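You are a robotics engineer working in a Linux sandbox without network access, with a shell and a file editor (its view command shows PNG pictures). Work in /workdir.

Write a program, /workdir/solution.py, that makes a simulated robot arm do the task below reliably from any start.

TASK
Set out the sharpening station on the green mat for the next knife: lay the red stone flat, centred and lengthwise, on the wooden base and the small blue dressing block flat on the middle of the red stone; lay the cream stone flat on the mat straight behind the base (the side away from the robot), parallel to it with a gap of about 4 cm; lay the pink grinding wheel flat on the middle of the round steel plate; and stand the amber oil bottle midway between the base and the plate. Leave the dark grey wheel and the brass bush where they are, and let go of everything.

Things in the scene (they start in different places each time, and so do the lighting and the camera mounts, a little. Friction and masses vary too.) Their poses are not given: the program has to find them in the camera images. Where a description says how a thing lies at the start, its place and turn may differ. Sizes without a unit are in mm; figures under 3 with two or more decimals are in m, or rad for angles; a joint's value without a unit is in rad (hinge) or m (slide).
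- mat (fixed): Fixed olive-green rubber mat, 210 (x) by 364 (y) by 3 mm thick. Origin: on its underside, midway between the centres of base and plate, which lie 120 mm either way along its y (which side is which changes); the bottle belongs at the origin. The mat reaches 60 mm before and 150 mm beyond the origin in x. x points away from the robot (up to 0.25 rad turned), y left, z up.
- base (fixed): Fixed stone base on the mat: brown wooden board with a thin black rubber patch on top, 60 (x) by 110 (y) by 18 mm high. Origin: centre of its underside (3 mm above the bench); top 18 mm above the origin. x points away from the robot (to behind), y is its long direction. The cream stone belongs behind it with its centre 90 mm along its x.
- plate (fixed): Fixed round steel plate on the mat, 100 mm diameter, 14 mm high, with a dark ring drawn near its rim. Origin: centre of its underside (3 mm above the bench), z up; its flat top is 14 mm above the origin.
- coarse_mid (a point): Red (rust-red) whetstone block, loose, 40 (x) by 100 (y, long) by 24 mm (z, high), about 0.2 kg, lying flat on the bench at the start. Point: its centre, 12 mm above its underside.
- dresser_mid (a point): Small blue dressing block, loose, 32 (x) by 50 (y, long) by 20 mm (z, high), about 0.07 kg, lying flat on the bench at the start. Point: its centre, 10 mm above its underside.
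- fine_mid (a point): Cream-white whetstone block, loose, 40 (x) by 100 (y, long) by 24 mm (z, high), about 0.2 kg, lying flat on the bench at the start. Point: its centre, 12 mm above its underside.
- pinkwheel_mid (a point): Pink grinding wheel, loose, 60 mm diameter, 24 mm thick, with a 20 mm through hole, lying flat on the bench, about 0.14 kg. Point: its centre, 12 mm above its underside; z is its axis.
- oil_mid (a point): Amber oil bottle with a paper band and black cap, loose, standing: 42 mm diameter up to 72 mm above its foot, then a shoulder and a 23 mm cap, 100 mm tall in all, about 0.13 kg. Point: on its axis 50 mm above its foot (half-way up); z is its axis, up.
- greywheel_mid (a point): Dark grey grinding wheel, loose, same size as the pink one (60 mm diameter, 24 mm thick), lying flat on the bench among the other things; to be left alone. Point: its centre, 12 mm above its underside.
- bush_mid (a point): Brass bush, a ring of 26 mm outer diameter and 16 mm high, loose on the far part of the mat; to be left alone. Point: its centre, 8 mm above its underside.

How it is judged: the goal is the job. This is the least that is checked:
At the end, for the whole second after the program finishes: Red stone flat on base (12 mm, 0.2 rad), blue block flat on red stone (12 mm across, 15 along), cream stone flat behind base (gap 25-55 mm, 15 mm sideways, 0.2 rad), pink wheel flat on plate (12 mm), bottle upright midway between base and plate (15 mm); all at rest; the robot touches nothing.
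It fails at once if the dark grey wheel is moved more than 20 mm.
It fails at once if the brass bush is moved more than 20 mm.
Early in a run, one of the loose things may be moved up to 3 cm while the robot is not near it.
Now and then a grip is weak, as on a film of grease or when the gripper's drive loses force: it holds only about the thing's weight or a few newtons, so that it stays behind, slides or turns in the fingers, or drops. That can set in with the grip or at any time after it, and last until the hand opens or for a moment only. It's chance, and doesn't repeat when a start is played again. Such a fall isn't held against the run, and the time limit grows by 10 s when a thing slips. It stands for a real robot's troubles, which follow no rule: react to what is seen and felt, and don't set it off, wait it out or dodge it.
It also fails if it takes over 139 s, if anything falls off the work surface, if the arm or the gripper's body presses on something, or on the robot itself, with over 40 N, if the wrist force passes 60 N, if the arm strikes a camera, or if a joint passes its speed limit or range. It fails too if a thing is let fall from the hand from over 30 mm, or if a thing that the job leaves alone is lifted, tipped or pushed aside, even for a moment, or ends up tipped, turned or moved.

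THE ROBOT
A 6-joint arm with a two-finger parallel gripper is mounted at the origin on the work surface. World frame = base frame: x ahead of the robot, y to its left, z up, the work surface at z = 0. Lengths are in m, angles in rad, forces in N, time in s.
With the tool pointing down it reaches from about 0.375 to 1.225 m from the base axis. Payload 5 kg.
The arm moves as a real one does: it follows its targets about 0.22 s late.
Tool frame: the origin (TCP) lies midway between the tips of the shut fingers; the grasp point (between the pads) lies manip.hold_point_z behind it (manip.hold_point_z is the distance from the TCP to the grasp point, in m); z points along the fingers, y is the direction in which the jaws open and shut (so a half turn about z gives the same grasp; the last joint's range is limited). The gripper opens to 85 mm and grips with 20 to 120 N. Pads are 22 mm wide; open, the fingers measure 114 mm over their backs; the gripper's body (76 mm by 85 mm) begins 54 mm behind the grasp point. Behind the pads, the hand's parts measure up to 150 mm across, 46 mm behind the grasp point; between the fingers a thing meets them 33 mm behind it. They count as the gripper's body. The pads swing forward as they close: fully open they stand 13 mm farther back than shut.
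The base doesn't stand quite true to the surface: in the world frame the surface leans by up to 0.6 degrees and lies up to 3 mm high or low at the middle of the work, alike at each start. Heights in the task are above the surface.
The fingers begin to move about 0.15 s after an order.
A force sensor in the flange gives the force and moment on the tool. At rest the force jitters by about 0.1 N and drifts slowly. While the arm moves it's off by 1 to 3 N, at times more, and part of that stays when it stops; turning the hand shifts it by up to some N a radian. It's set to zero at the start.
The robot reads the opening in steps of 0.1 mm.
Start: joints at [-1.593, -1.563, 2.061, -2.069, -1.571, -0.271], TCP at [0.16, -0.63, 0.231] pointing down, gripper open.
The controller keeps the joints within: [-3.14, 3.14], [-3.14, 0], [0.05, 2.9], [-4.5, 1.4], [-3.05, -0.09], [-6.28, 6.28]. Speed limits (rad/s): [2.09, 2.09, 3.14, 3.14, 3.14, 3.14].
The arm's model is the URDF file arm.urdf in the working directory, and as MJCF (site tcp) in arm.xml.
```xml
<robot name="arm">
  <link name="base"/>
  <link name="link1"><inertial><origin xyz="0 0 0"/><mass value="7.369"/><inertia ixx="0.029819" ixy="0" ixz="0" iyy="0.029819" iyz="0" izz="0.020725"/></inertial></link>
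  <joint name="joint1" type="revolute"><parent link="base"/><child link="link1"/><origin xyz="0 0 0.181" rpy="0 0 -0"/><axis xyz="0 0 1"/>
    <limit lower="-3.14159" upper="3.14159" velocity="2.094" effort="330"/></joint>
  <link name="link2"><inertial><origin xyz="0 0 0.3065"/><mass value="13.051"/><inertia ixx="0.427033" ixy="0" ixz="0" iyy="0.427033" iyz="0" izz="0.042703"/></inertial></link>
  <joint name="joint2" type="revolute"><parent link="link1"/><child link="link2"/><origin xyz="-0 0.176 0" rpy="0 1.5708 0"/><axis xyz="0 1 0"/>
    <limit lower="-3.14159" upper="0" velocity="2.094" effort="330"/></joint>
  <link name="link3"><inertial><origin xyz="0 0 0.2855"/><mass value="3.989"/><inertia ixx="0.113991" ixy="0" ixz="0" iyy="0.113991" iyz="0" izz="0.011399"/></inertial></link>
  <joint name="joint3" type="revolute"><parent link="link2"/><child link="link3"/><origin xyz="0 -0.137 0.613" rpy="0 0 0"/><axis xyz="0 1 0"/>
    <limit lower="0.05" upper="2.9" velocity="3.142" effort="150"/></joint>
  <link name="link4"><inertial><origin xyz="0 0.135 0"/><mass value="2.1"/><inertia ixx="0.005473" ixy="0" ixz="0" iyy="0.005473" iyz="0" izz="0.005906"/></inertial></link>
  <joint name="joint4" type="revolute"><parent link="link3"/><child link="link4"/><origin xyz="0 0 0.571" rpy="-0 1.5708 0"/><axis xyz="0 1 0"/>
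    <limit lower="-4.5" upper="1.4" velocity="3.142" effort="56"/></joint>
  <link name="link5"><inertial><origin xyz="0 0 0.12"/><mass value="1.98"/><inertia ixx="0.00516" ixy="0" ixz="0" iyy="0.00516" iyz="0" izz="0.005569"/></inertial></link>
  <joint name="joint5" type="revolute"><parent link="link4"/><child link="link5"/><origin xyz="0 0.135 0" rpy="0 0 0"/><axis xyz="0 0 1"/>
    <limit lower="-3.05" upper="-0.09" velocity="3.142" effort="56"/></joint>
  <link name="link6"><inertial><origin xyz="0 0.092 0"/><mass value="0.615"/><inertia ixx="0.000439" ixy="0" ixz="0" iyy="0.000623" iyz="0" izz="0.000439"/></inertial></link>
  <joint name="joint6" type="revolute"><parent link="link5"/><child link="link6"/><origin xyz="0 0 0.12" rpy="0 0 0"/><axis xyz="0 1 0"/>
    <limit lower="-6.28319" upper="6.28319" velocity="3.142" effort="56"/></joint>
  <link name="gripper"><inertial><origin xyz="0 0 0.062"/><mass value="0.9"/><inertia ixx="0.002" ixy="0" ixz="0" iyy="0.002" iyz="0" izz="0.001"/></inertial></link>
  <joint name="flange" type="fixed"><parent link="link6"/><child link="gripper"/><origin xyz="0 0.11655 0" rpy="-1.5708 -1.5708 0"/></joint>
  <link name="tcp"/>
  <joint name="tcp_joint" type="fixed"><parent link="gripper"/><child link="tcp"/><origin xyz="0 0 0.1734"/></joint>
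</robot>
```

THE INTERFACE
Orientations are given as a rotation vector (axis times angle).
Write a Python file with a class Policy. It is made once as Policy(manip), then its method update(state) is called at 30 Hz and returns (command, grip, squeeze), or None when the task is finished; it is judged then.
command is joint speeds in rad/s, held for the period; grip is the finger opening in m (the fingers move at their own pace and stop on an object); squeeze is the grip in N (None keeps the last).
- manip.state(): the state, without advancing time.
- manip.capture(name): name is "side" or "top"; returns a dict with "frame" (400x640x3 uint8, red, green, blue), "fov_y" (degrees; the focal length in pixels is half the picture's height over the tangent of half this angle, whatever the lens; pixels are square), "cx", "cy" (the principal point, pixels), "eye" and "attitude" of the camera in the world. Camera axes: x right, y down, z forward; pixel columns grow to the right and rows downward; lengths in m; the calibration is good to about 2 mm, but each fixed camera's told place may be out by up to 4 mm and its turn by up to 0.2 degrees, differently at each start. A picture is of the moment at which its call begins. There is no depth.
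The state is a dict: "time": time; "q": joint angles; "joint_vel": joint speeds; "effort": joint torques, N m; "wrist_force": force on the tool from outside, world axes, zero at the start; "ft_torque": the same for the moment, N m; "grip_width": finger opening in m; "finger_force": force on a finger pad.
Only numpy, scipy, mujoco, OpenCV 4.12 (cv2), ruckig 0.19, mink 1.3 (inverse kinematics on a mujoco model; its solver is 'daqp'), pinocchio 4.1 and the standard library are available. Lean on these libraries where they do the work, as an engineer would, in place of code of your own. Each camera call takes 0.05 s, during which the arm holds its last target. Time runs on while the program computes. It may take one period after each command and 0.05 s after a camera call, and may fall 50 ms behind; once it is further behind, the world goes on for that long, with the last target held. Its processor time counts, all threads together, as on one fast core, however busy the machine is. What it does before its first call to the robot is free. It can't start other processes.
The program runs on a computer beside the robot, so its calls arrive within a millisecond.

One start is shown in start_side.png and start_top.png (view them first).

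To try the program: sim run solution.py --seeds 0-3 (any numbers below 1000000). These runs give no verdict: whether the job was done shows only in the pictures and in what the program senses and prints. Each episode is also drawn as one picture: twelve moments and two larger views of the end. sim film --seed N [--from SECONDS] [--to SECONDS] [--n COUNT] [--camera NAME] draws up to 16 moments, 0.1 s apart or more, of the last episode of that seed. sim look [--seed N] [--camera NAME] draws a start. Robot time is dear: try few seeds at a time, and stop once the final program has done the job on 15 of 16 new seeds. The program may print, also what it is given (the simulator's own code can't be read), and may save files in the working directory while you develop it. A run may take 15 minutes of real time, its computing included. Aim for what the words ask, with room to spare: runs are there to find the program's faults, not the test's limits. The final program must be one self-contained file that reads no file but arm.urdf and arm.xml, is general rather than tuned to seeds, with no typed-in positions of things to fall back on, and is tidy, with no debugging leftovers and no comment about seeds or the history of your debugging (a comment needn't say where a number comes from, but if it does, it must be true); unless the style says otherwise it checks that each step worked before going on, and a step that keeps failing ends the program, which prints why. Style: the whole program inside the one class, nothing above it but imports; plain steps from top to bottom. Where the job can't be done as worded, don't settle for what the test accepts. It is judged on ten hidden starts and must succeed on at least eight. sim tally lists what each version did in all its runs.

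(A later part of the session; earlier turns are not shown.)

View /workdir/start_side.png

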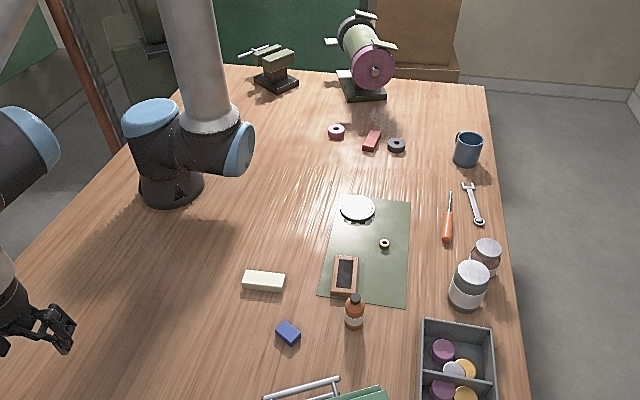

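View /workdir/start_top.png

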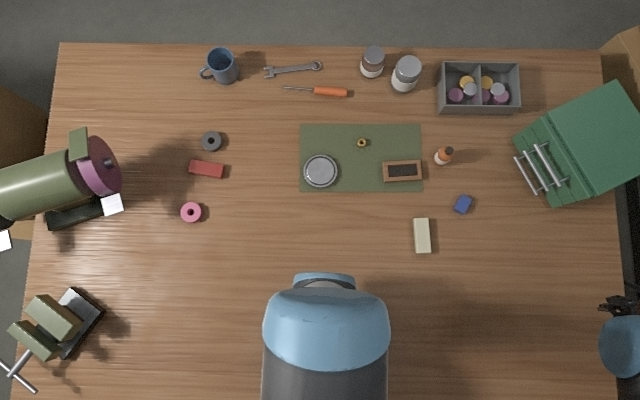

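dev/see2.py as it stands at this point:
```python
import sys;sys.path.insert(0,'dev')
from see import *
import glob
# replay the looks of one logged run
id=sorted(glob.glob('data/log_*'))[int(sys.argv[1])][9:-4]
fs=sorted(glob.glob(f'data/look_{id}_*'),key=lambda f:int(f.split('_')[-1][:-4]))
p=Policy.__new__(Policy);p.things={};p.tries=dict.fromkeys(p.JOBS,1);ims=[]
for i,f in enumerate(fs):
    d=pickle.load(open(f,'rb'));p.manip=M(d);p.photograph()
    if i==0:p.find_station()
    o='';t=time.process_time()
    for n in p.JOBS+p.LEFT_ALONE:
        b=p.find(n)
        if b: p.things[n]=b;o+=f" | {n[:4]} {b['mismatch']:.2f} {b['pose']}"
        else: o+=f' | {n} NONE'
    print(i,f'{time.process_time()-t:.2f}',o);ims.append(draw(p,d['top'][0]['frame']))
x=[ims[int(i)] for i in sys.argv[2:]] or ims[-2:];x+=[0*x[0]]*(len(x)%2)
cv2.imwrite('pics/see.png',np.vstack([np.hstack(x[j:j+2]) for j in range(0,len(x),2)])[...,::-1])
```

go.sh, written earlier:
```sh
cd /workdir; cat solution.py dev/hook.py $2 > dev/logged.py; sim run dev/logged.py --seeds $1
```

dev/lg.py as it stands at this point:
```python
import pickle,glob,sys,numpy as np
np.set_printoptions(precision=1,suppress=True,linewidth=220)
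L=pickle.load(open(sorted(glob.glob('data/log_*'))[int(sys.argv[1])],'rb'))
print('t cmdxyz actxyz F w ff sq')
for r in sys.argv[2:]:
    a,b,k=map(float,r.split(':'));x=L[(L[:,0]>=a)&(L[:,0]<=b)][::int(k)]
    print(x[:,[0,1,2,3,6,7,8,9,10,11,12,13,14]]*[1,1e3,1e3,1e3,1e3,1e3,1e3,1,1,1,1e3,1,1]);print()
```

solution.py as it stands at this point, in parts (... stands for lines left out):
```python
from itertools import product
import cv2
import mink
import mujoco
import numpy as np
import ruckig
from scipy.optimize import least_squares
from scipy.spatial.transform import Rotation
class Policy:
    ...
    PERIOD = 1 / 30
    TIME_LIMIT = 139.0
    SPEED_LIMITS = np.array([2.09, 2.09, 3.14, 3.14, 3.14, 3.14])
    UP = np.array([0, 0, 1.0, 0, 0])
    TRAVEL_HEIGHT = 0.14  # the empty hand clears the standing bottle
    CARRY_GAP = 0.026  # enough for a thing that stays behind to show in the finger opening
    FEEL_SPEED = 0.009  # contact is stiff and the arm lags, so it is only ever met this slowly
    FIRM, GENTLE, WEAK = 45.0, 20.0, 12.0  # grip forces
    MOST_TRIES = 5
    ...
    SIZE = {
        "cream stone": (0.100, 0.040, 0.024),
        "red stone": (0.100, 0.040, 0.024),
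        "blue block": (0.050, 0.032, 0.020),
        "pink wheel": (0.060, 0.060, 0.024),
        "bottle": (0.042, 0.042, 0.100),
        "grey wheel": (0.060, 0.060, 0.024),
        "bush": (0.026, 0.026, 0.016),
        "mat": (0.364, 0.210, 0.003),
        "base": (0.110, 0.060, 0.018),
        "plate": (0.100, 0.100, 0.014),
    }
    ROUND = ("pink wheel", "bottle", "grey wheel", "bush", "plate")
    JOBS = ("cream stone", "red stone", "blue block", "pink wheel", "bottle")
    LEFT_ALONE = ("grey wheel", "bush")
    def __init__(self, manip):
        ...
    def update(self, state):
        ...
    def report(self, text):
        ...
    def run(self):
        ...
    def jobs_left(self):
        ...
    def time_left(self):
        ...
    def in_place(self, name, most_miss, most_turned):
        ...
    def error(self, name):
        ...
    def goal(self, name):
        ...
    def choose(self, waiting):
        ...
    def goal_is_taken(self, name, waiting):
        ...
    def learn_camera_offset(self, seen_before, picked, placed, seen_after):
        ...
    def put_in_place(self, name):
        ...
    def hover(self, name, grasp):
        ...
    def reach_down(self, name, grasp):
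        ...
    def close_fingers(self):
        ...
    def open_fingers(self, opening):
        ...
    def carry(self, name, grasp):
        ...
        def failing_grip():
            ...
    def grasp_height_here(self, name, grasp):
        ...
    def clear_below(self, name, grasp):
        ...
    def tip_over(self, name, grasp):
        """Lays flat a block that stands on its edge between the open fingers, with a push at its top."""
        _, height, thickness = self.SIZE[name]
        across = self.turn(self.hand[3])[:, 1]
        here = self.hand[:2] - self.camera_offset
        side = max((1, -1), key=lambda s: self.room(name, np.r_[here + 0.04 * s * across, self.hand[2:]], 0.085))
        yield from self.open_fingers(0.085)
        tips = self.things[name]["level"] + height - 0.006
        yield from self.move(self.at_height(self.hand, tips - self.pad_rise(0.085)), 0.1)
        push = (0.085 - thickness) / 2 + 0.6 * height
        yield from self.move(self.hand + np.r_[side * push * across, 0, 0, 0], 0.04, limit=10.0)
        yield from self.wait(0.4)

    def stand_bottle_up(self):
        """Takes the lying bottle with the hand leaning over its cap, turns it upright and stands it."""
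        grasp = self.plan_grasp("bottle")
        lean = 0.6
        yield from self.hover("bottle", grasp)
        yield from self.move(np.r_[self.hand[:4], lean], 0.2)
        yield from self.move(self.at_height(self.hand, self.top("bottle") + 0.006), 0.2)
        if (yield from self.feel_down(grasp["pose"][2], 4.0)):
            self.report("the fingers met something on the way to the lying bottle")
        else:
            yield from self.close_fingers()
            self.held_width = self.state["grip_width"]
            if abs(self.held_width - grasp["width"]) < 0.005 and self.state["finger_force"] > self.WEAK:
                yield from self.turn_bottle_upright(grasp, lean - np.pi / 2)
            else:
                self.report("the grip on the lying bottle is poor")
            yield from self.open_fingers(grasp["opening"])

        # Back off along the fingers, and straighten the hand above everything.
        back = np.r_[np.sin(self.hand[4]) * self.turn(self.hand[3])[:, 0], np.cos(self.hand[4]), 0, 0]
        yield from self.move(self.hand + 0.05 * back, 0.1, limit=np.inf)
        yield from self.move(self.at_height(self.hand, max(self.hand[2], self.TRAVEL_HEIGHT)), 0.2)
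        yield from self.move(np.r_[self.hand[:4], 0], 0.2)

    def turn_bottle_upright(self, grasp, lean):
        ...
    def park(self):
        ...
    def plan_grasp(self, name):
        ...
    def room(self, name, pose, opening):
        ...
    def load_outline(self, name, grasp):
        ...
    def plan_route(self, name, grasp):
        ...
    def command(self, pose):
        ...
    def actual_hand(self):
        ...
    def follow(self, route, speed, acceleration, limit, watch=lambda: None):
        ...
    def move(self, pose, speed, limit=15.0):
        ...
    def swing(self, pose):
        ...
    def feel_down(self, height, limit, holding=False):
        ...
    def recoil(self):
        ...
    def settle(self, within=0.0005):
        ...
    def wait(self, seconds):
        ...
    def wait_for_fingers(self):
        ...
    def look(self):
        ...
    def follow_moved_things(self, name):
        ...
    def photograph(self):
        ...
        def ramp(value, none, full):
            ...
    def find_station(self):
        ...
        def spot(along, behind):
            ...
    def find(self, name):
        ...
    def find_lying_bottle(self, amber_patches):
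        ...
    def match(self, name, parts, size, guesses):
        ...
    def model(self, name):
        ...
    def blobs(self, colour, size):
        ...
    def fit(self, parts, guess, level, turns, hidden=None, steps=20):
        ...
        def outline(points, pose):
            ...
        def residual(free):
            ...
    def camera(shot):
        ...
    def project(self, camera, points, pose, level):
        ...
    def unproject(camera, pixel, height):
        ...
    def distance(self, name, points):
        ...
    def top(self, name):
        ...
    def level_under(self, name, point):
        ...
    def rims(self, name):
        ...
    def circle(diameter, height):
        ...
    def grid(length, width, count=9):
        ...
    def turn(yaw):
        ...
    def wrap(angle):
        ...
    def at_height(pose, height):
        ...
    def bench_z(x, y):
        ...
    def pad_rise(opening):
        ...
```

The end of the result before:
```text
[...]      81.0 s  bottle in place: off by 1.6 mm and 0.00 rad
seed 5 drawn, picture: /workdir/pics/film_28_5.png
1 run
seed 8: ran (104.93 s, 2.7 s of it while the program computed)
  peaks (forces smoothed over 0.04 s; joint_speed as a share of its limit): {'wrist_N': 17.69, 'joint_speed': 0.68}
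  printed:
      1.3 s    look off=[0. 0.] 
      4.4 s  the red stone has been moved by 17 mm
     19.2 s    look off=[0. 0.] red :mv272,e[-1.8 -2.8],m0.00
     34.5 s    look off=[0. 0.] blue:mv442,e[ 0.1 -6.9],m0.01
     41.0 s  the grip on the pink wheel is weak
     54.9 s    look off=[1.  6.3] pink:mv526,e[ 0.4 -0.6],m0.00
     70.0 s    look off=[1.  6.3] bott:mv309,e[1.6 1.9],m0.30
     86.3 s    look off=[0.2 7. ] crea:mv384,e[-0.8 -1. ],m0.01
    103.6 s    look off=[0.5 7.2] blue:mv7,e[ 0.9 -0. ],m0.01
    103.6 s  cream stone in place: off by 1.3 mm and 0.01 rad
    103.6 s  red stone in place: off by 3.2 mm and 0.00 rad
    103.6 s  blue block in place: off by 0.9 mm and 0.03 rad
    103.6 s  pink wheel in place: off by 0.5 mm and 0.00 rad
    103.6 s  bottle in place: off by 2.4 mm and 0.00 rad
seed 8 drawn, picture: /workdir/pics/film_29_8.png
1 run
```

```bash
cd /workdir; python dev/lg.py -2 36.5:44.4:3; sim film --seed 5 --from 36.5 --to 45 --n 12 --camera side
```

```text
t cmdxyz actxyz F w ff sq
[[ 36.5 548.3 347.9 ...  58.    0.   45. ]
 [ 36.6 548.3 347.9 ...  58.    0.   45. ]
 [ 36.7 548.3 347.9 ...  58.    0.   45. ]
 ...
 [ 44.1 484.3 176.3 ...  30.6  52.4  45. ]
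 [ 44.2 484.3 176.3 ...  30.6  50.8  45. ]
 [ 44.3 484.3 176.3 ...  32.1   3.7  45. ]]

picture: /workdir/pics/part_0_5.png
```

```bash
cd /workdir; sed -i 's/linewidth=220/linewidth=220,threshold=99999/' dev/lg.py; python dev/lg.py -2 37.2:41.8:3
```

View /workdir/pics/part_0_5.png

```text
t cmdxyz actxyz F w ff sq
[[ 37.2 548.3 347.9  10.8 548.3 347.9  13.1   0.3  -5.    0.5  58.    0.   45. ]
 [ 37.3 548.3 347.9  10.6 548.3 347.9  12.2  -0.1  -4.9   0.7  58.    0.   45. ]
 [ 37.4 548.3 347.9  10.6 548.3 347.9  11.4   0.2  -5.2   0.5  58.    0.   45. ]
 [ 37.5 548.3 347.9  10.1 548.3 347.9  10.9   0.5  -5.2   0.5  58.    0.   45. ]
 [ 37.6 548.3 347.9   6.5 548.3 347.9  10.7   0.5  -5.3   0.8  58.    0.   45. ]
 [ 37.7 548.3 347.9   4.  548.3 347.9   9.7   1.   -4.7   0.7  58.    0.   45. ]
 [ 37.8 548.3 347.9   4.  548.3 347.9   7.5   0.6  -4.6   0.2  58.    0.   45. ]
 [ 37.9 548.3 347.9   4.  548.2 347.9   5.6   0.5  -5.    0.7  58.    0.   45. ]
 [ 38.  548.3 347.9   4.  548.2 347.9   4.6   0.7  -4.5   0.6  58.    0.   45. ]
 [ 38.1 548.3 347.9   4.  548.3 347.9   4.3   0.9  -4.2   0.3  58.    0.   20. ]
 [ 38.2 548.3 347.9   4.  548.3 347.9   4.1   0.8  -4.5   0.3  56.5   0.   20. ]
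 [ 38.3 548.3 347.9   4.  548.3 347.9   4.    0.4  -4.3   0.2  42.3   0.   20. ]
 [ 38.4 548.3 347.9   4.  548.4 348.    4.2   0.7  -4.1   1.8  31.5  20.8  20. ]
 [ 38.5 548.3 347.9   4.8 548.4 348.    4.1   0.4  -4.7   2.4  31.5  20.8  45. ]
 [ 38.6 548.3 347.9   4.8 548.5 348.    4.3   1.   -5.1   1.1  30.9  44.7  45. ]
 [ 38.7 548.3 347.9   4.8 548.3 347.9   4.4   0.1  -4.7  -0.8  30.9  44.5  45. ]
 [ 38.8 548.3 347.9   4.9 548.2 347.9   4.6   0.3  -4.7  -0.9  30.9  44.5  45. ]
 [ 38.9 548.3 347.9   8.7 548.2 347.9   4.7   0.2  -5.   -0.4  30.9  44.5  45. ]
 [ 39.  548.3 347.9  19.6 548.1 347.9   5.3   0.4  -4.6  -1.   30.9  44.5  45. ]
 [ 39.1 548.3 347.9  30.  548.  347.8   9.    0.8  -5.6  -0.8  30.9  44.5  45. ]
 [ 39.2 548.3 347.9  33.  548.1 347.9  16.6   0.3  -5.1  -1.   30.9  44.5  45. ]
 [ 39.3 548.3 347.9  33.  548.4 347.9  24.5   0.4  -5.   -0.7  30.9  44.5  45. ]
 [ 39.4 548.3 347.9  33.  548.4 348.   29.3   0.5  -4.8  -0.7  30.9  44.5  45. ]
 [ 39.5 548.3 347.1  33.  548.3 347.9  31.5   0.8  -4.8  -1.3  30.9  44.5  45. ]
 [ 39.6 548.8 342.1  33.  548.3 347.7  32.4   0.4  -4.6  -1.1  30.9  44.5  45. ]
 [ 39.7 550.5 332.3  33.  548.4 346.5  32.7   0.6  -4.1  -0.5  30.9  44.5  45. ]
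 [ 39.8 554.3 317.7  33.  548.9 342.4  32.9   0.5  -3.4  -1.   30.9  44.5  45. ]
 [ 39.9 560.7 299.   33.  550.4 334.3  32.9  -0.1  -4.2  -0.3  30.9  44.5  45. ]
 [ 40.  568.1 278.4  33.2 553.8 321.9  32.9  -0.7  -3.2  -0.1  30.9  44.5  45. ]
 [ 40.1 573.4 261.9  46.7 559.  305.6  33.    1.9  -4.2  -0.9  30.9  44.5  45. ]
 [ 40.2 577.1 243.9  57.  565.  287.8  35.8   1.1  -5.   -1.7  30.9  44.5  45. ]
 [ 40.3 575.6 222.1  57.  570.6 270.3  43.8   1.1  -5.1  -1.1  30.9  44.5  45. ]
 [ 40.4 563.8 203.9  57.  574.6 251.7  51.    1.1  -5.3  -0.4  30.9  46.4  45. ]
 [ 40.5 548.9 193.8  68.9 573.6 231.8  54.7   1.9  -4.5   0.1  31.8  10.   45. ]
 [ 40.6 530.7 186.4  75.  565.8 214.1  58.4   1.6  -5.3  -1.7  30.6  50.7  45. ]
 [ 40.7 512.1 181.5  75.  553.7 201.1  65.8   1.7  -5.5  -0.3  30.6  50.7  45. ]
 [ 40.8 498.1 178.6  75.  537.9 191.7  71.3   1.   -5.3   0.1  30.6  50.7  45. ]
 [ 40.9 488.9 177.1  75.  521.1 185.3  73.7   0.3  -5.1  -0.5  30.6  50.7  45. ]
 [ 41.  484.7 176.4  75.  506.6 181.1  74.6   1.5  -5.7  -0.6  30.6  50.7  45. ]
 [ 41.1 484.2 176.3  75.  495.8 178.7  74.9   0.   -4.3   0.2  30.6  50.7  45. ]
 [ 41.2 484.2 176.3  75.  489.4 177.3  75.    0.7  -4.5  -0.9  30.6  50.7  45. ]
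 [ 41.3 484.2 176.3  75.  486.3 176.7  75.    1.4  -5.   -0.6  30.6  50.7  45. ]
 [ 41.4 484.2 176.3  74.1 485.  176.5  75.    1.1  -4.8  -0.3  30.6  50.7  45. ]
 [ 41.5 484.2 176.3  73.2 484.5 176.4  74.8   1.6  -4.9  -0.5  30.6  50.7  45. ]
 [ 41.6 484.2 176.3  72.3 484.2 176.3  74.2   1.4  -4.7  -0.8  30.6  50.7  45. ]
 [ 41.7 484.2 176.3  71.4 484.2 176.3  73.5   1.3  -4.8  -0.7  30.6  50.7  45. ]]
```

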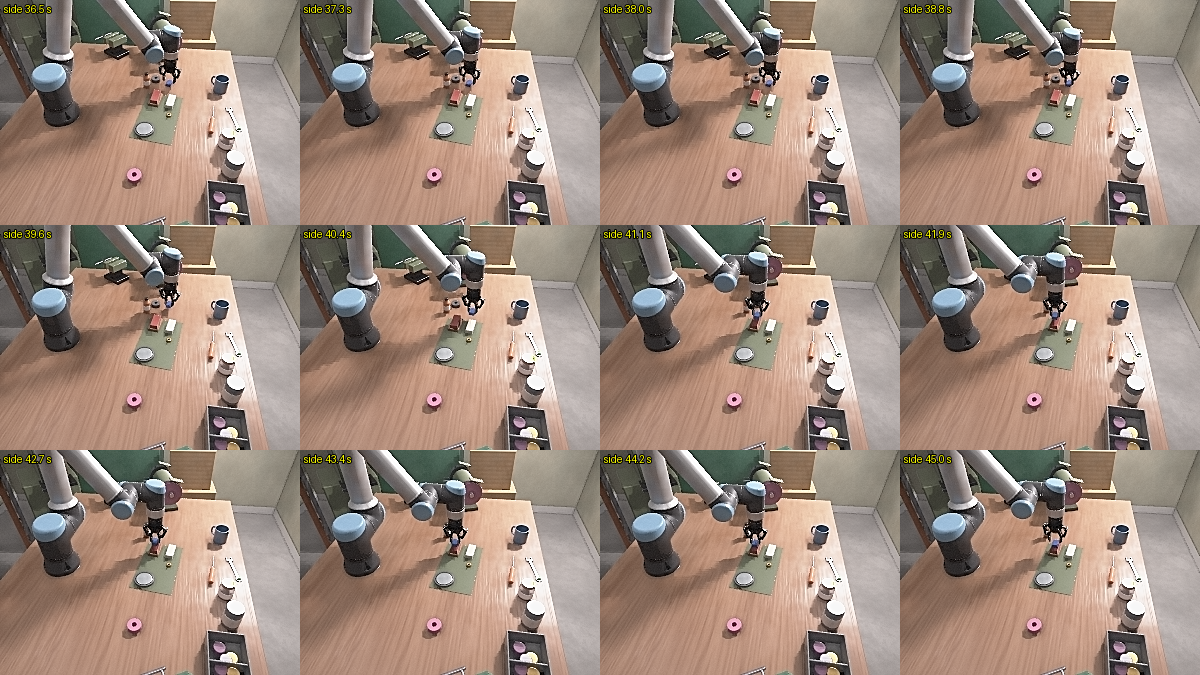

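```bash
cd /workdir; python dev/lg.py -5 47.6:48.0:1 | head -16
cat > dev/topple.py <<'E'


_Q=Policy
class Policy(_Q):
    def jobs_left(s): return [n for n in super().jobs_left() if n in s.only]
    def run(s):
        s.photograph();s.find_station();yield from s.look()
        yield from s.wait(3); yield from s.look()
        p=s.things['bottle']['pose'][:2]
        # topple the bottle towards the freest direction
        ang=max(np.arange(12)*np.pi/6+0.1,key=lambda a:min(0.07,min(s.distance(o,p+r*np.array([np.cos(a),np.sin(a)])) for o in s.things if o!='bottle' for r in(-.05,.04,.08,.12)))-0.01*abs(np.sin((a-WANT)/2)))
        d=np.array([np.cos(ang),np.sin(ang)]);yaw=s.wrap(ang+np.pi/2);print('topple',ang)
        s.opening=0
        yield from s.swing(np.r_[p-0.05*d,0.14,yaw,0]);yield from s.move(np.r_[p-0.05*d,0.085,yaw,0],.2)
        yield from s.move(np.r_[p+0.03*d,0.085,yaw,0],.08)
        s.tries['bottle']=1;s.only=['bottle']
        if EDGE:
            yield from s.move(s.at_height(s.hand,.14),.2)
            x,y,a=s.things['blue block']['pose'];a=s.wrap(a+np.pi/2);s.opening=0.075
            yield from s.swing(np.r_[x,y,.14,a,0]);yield from s.move(np.r_[x,y,.14,a,.78],.2)
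            o=np.r_[np.array([x,y])-0.004*s.turn(a)[:,0]]
            yield from s.move(np.r_[o,.02,a,.78],.2);yield from s.feel_down(.009,4);yield from s.close_fingers()
            yield from s.move(np.r_[o,.06,a,.78],.2,99);yield from s.move(np.r_[o,.06,a,-.79],.2,99);yield from s.move(np.r_[o,.025,a,-.79],.1,99)
            yield from s.feel_down(.009,4);yield from s.open_fingers(.075);yield from s.move(s.at_height(s.hand,.14),.2,99);yield from s.move(np.r_[s.hand[:4],0],.2,99)
            s.tries['blue block']=1;s.only=['bottle','blue block']
        yield from s.park()
        s.find_station=lambda:None
        yield from super().run()
E
(cat dev/topple.py; echo "WANT=0;EDGE=1") > dev/t1.py; bash dev/go.sh 10 dev/t1.py
```

```text
t cmdxyz actxyz F w ff sq
[[ 47.6 484.2 176.3  75.  488.1 177.1  75.    0.4  -4.8  -0.7  31.1  44.1  45. ]
 [ 47.6 484.2 176.3  75.  487.1 176.9  75.    1.   -4.9  -0.1  31.1  44.1  45. ]
 [ 47.7 484.2 176.3  75.  486.3 176.7  75.    0.8  -4.4  -0.8  31.1  44.1  45. ]
 [ 47.7 484.2 176.3  74.7 485.7 176.6  75.    1.5  -4.7  -0.5  31.1  44.1  45. ]
 [ 47.8 484.2 176.3  74.4 485.3 176.5  75.    1.5  -4.8  -0.4  31.1  44.1  45. ]
 [ 47.8 484.2 176.3  74.1 485.  176.5  75.    1.7  -4.7  -0.4  30.8  50.4  45. ]
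 [ 47.8 484.2 176.3  73.8 484.8 176.4  74.9   1.5  -4.7  -0.6  30.8  47.7  45. ]
 [ 47.9 484.2 176.3  73.5 484.6 176.4  74.9   1.1  -4.1  -0.7  31.7  15.5  45. ]
 [ 47.9 484.2 176.3  73.2 484.5 176.4  74.8   1.6  -4.7  -0.5  31.8   7.3  45. ]
 [ 47.9 484.2 176.3  72.9 484.4 176.4  74.6   1.1  -4.6  -0.8  30.6  51.   45. ]
 [ 48.  484.2 176.3  72.6 484.3 176.3  74.4   1.3  -4.6  -0.4  30.6  50.8  45. ]
 [ 48.  484.2 176.3  72.3 484.3 176.3  74.2   1.1  -4.3  -0.6  30.6  50.8  45. ]]

seed 10: ran (91.87 s, 3.93 s of it while the program computed)
  peaks (forces smoothed over 0.04 s; joint_speed as a share of its limit): {'wrist_N': 15.82, 'joint_speed': 0.71}
  printed:
      1.3 s    look off=[0. 0.] 
      4.7 s    look off=[0. 0.] 
    topple 5.859586531581287
     25.6 s    look off=[0. 0.] blue:mv4,e[-124.   675.8],m0.13 bott:mv84,e[-115.  -453.4],m0.23
     33.1 s  the grip on the blue block is 19 mm wide, which is wrong
     41.0 s    look off=[0. 0.] blue:mv17,e[-132.7  690.3],m0.13
     49.5 s  the grip on the blue block is 19 mm wide, which is wrong
     57.5 s    look off=[0. 0.] blue:mv17,e[-141.2  705.6],m0.13
     66.1 s  the grip on the blue block is 19 mm wide, which is wrong
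     74.0 s    look off=[0. 0.] blue:mv17,e[-149.2  720.8],m0.12
     82.6 s  the grip on the blue block is 19 mm wide, which is wrong
     90.5 s    look off=[0. 0.] blue:mv17,e[-157.6  735.9],m0.12
    Stopped at 90.5 s: the blue block is not in place after 5 tries
seed 10 drawn, picture: /workdir/pics/film_30_10.png
1 run
```

```bash
cd /workdir; python - <<'E'
s=open('solution.py').read()
def between(a,b,new):
    global s
    i=s.index(a);j=s.index(b,i);s=s[:i]+new+s[j:]
between("        tips = self.things[name]","    def stand_bottle_up",'''        contact = height - 0.008
        tcp_height = self.things[name]["level"] + contact - self.pad_rise(0.085)
        yield from self.move(self.at_height(self.hand, tcp_height), 0.1)

        # A level push would only slide it, so the finger rises along the arc that the block turns through.
        route = [self.hand]
        for angle in np.linspace(0, 1.0, 12):
            ahead, up = self.turn(-angle) @ (-thickness, contact) + (thickness, -contact)
            push = (0.085 - thickness) / 2 + ahead
            route.append(self.hand + np.r_[side * push * across, 1.25 * up, 0, 0])
        yield from self.follow(route, 0.035, 0.5, 10.0)
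        yield from self.wait(0.4)

''')
s=s.replace("with a push at its top","with a push near its top")
open('solution.py','w').write(s)
E
bash dev/go.sh 10 dev/t1.py
```

```text
seed 10: ran (93.92 s, 3.73 s of it while the program computed)
  peaks (forces smoothed over 0.04 s; joint_speed as a share of its limit): {'wrist_N': 14.21, 'joint_speed': 0.72}
  printed:
      1.1 s    look off=[0. 0.] 
      4.6 s    look off=[0. 0.] 
    topple 5.859586531581287
     25.5 s    look off=[0. 0.] blue:mv4,e[-124.1  675.4],m0.13 bott:mv84,e[-115.1 -453.5],m0.23
     33.1 s  the grip on the blue block is 19 mm wide, which is wrong
     41.5 s    look off=[0. 0.] blue:mv12,e[-130.2  686.2],m0.13
     50.1 s  the grip on the blue block is 19 mm wide, which is wrong
     58.6 s    look off=[0. 0.] blue:mv13,e[-137.   697.6],m0.13
     67.1 s  the grip on the blue block is 19 mm wide, which is wrong
     75.6 s    look off=[0. 0.] blue:mv13,e[-143.8  708.3],m0.14
     84.1 s  the grip on the blue block is 19 mm wide, which is wrong
     92.6 s    look off=[0. 0.] blue:mv13,e[-150.4  719.2],m0.12 bott:mv35,e[-145.8 -437.5],m0.24
    Stopped at 92.6 s: the blue block is not in place after 5 tries
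seed 10 drawn, picture: /workdir/pics/film_31_10.png
1 run
```

```bash
cd /workdir; python dev/lg.py -1 33.4:37.5:3; sim film --seed 10 --from 34.5 --to 37.5 --n 8 --camera side;  export OMP_NUM_THREADS=1 OPENBLAS_NUM_THREADS=1; python dev/see2.py -1 2 6 >/dev/null
```

View /workdir/pics/see.png

```text
t cmdxyz actxyz F w ff sq
[[ 33.4 355.2 383.9   4.8 355.2 383.9   4.8   1.1  -2.4   0.5  45.    0.   45. ]
 [ 33.5 355.2 383.9   4.8 355.2 383.9   4.8   0.9  -2.4   0.3  57.7   0.   45. ]
 [ 33.6 355.2 383.9   4.8 355.2 383.9   4.8   1.1  -2.3   0.6  58.    0.   45. ]
 [ 33.7 355.2 383.9   4.8 355.2 383.9   4.8   1.1  -2.3   0.3  58.    0.   45. ]
 [ 33.8 355.2 383.9   4.8 355.2 383.9   4.8   1.1  -2.4   0.5  59.3   0.   45. ]
 [ 33.9 355.2 383.9   4.8 355.2 383.9   4.8   1.3  -2.3   0.3  73.1   0.   45. ]
 [ 34.  355.2 383.9   4.8 355.2 383.9   4.8   1.4  -2.5   0.5  84.7   0.   45. ]
 [ 34.1 355.2 383.9   4.9 355.2 383.9   4.8   1.2  -2.6   0.5  85.    0.   45. ]
 [ 34.2 355.2 383.9   7.9 355.2 383.9   4.8   1.1  -2.3   0.5  85.    0.   45. ]
 [ 34.3 355.2 383.9  11.4 355.1 383.9   5.3   1.4  -2.5   0.2  85.    0.   45. ]
 [ 34.4 355.2 383.9  11.5 355.2 383.9   7.4   1.3  -2.6  -0.   85.    0.   45. ]
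 [ 34.5 354.2 385.4  11.5 355.2 383.9   9.5   1.7  -2.8  -0.3  85.    0.   45. ]
 [ 34.6 352.3 388.3  11.5 355.1 384.2  10.7   1.8  -2.5  -0.3  85.    0.   45. ]
 [ 34.7 350.3 391.2  11.5 354.3 385.4  11.2   1.6  -2.4  -0.3  85.    0.   45. ]
 [ 34.8 348.4 394.1  11.5 352.9 387.5  11.4   2.   -2.5   0.   85.    0.   45. ]
 [ 34.9 346.4 397.   11.5 351.1 390.   11.5   1.6  -2.4   0.3  85.    0.   45. ]
 [ 35.  344.5 399.9  11.5 349.3 392.8  11.5   1.9  -2.6   0.5  85.    0.   45. ]
 [ 35.1 342.6 402.8  11.5 347.4 395.6  11.5   1.8  -2.9  -0.6  85.    0.   45. ]
 [ 35.2 340.6 405.7  11.5 345.4 398.5  11.5   1.8  -3.2   0.3  85.    0.   45. ]
 [ 35.3 338.7 408.6  11.5 343.5 401.4  11.5   1.5  -2.7   0.2  85.    0.   45. ]
 [ 35.4 336.8 411.4  12.  341.6 404.3  11.5   1.3  -2.3  -0.2  85.    0.   45. ]
 [ 35.5 335.4 413.5  14.3 339.6 407.2  11.5   2.4  -2.    0.   85.    0.   45. ]
 [ 35.6 333.8 415.9  16.4 337.8 409.9  12.2   2.4  -2.6   0.1  85.    0.   45. ]
 [ 35.7 332.1 418.5  18.  336.2 412.3  13.7   2.3  -2.8  -0.5  85.    0.1  45. ]
 [ 35.8 330.3 421.2  19.3 334.6 414.8  15.5   2.4  -2.4  -0.2  85.    0.1  45. ]
 [ 35.9 328.4 424.   20.2 332.9 417.3  17.1   2.1  -2.7  -0.3  85.    0.1  45. ]
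 [ 36.  326.5 426.9  20.5 331.1 420.   18.5   2.   -2.8  -0.4  85.    0.1  45. ]
 [ 36.1 324.5 429.8  20.4 329.3 422.7  19.5   2.   -2.2   0.7  85.    0.   45. ]
 [ 36.2 322.6 432.6  19.8 327.4 425.6  20.1   1.6  -2.2   0.2  85.    0.   45. ]
 [ 36.3 321.1 435.   18.9 325.5 428.4  20.2   1.7  -2.7   0.9  85.    0.   45. ]
 [ 36.4 320.8 435.4  18.7 323.6 431.2  19.8   1.7  -2.9   0.4  85.    0.   45. ]
 [ 36.5 320.8 435.4  18.7 322.2 433.4  19.3   1.1  -2.5  -0.2  85.    0.   45. ]
 [ 36.6 320.8 435.4  18.7 321.5 434.5  19.1   1.8  -3.1   3.8  85.    1.7  45. ]
 [ 36.7 320.8 435.4  18.7 321.3 435.1  19.    1.9  -3.5   4.7  85.    2.3  45. ]
 [ 36.8 320.8 435.4  18.7 321.2 435.3  19.    2.1  -3.7   5.4  85.    2.6  45. ]
 [ 36.9 320.8 435.4  20.4 321.2 435.4  19.    1.8  -3.9   5.6  85.    2.7  45. ]
 [ 37.  320.8 435.4  30.4 321.1 435.4  19.2   2.2  -2.6   0.7  85.    0.2  45. ]
 [ 37.1 320.8 435.4  50.4 320.7 435.3  21.4   2.1  -2.3  -0.9  85.    0.   45. ]
 [ 37.2 320.8 435.4  78.7 320.7 435.2  29.6   1.5  -1.7  -1.6  85.    0.   45. ]
 [ 37.3 320.8 435.4 107.3 320.9 435.4  45.7   0.9  -1.4  -0.9  85.    0.   45. ]
 [ 37.4 320.8 435.4 127.7 321.3 435.7  68.7   1.6  -1.6   0.3  85.    0.   45. ]]

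picture: /workdir/pics/part_1_10.png
```

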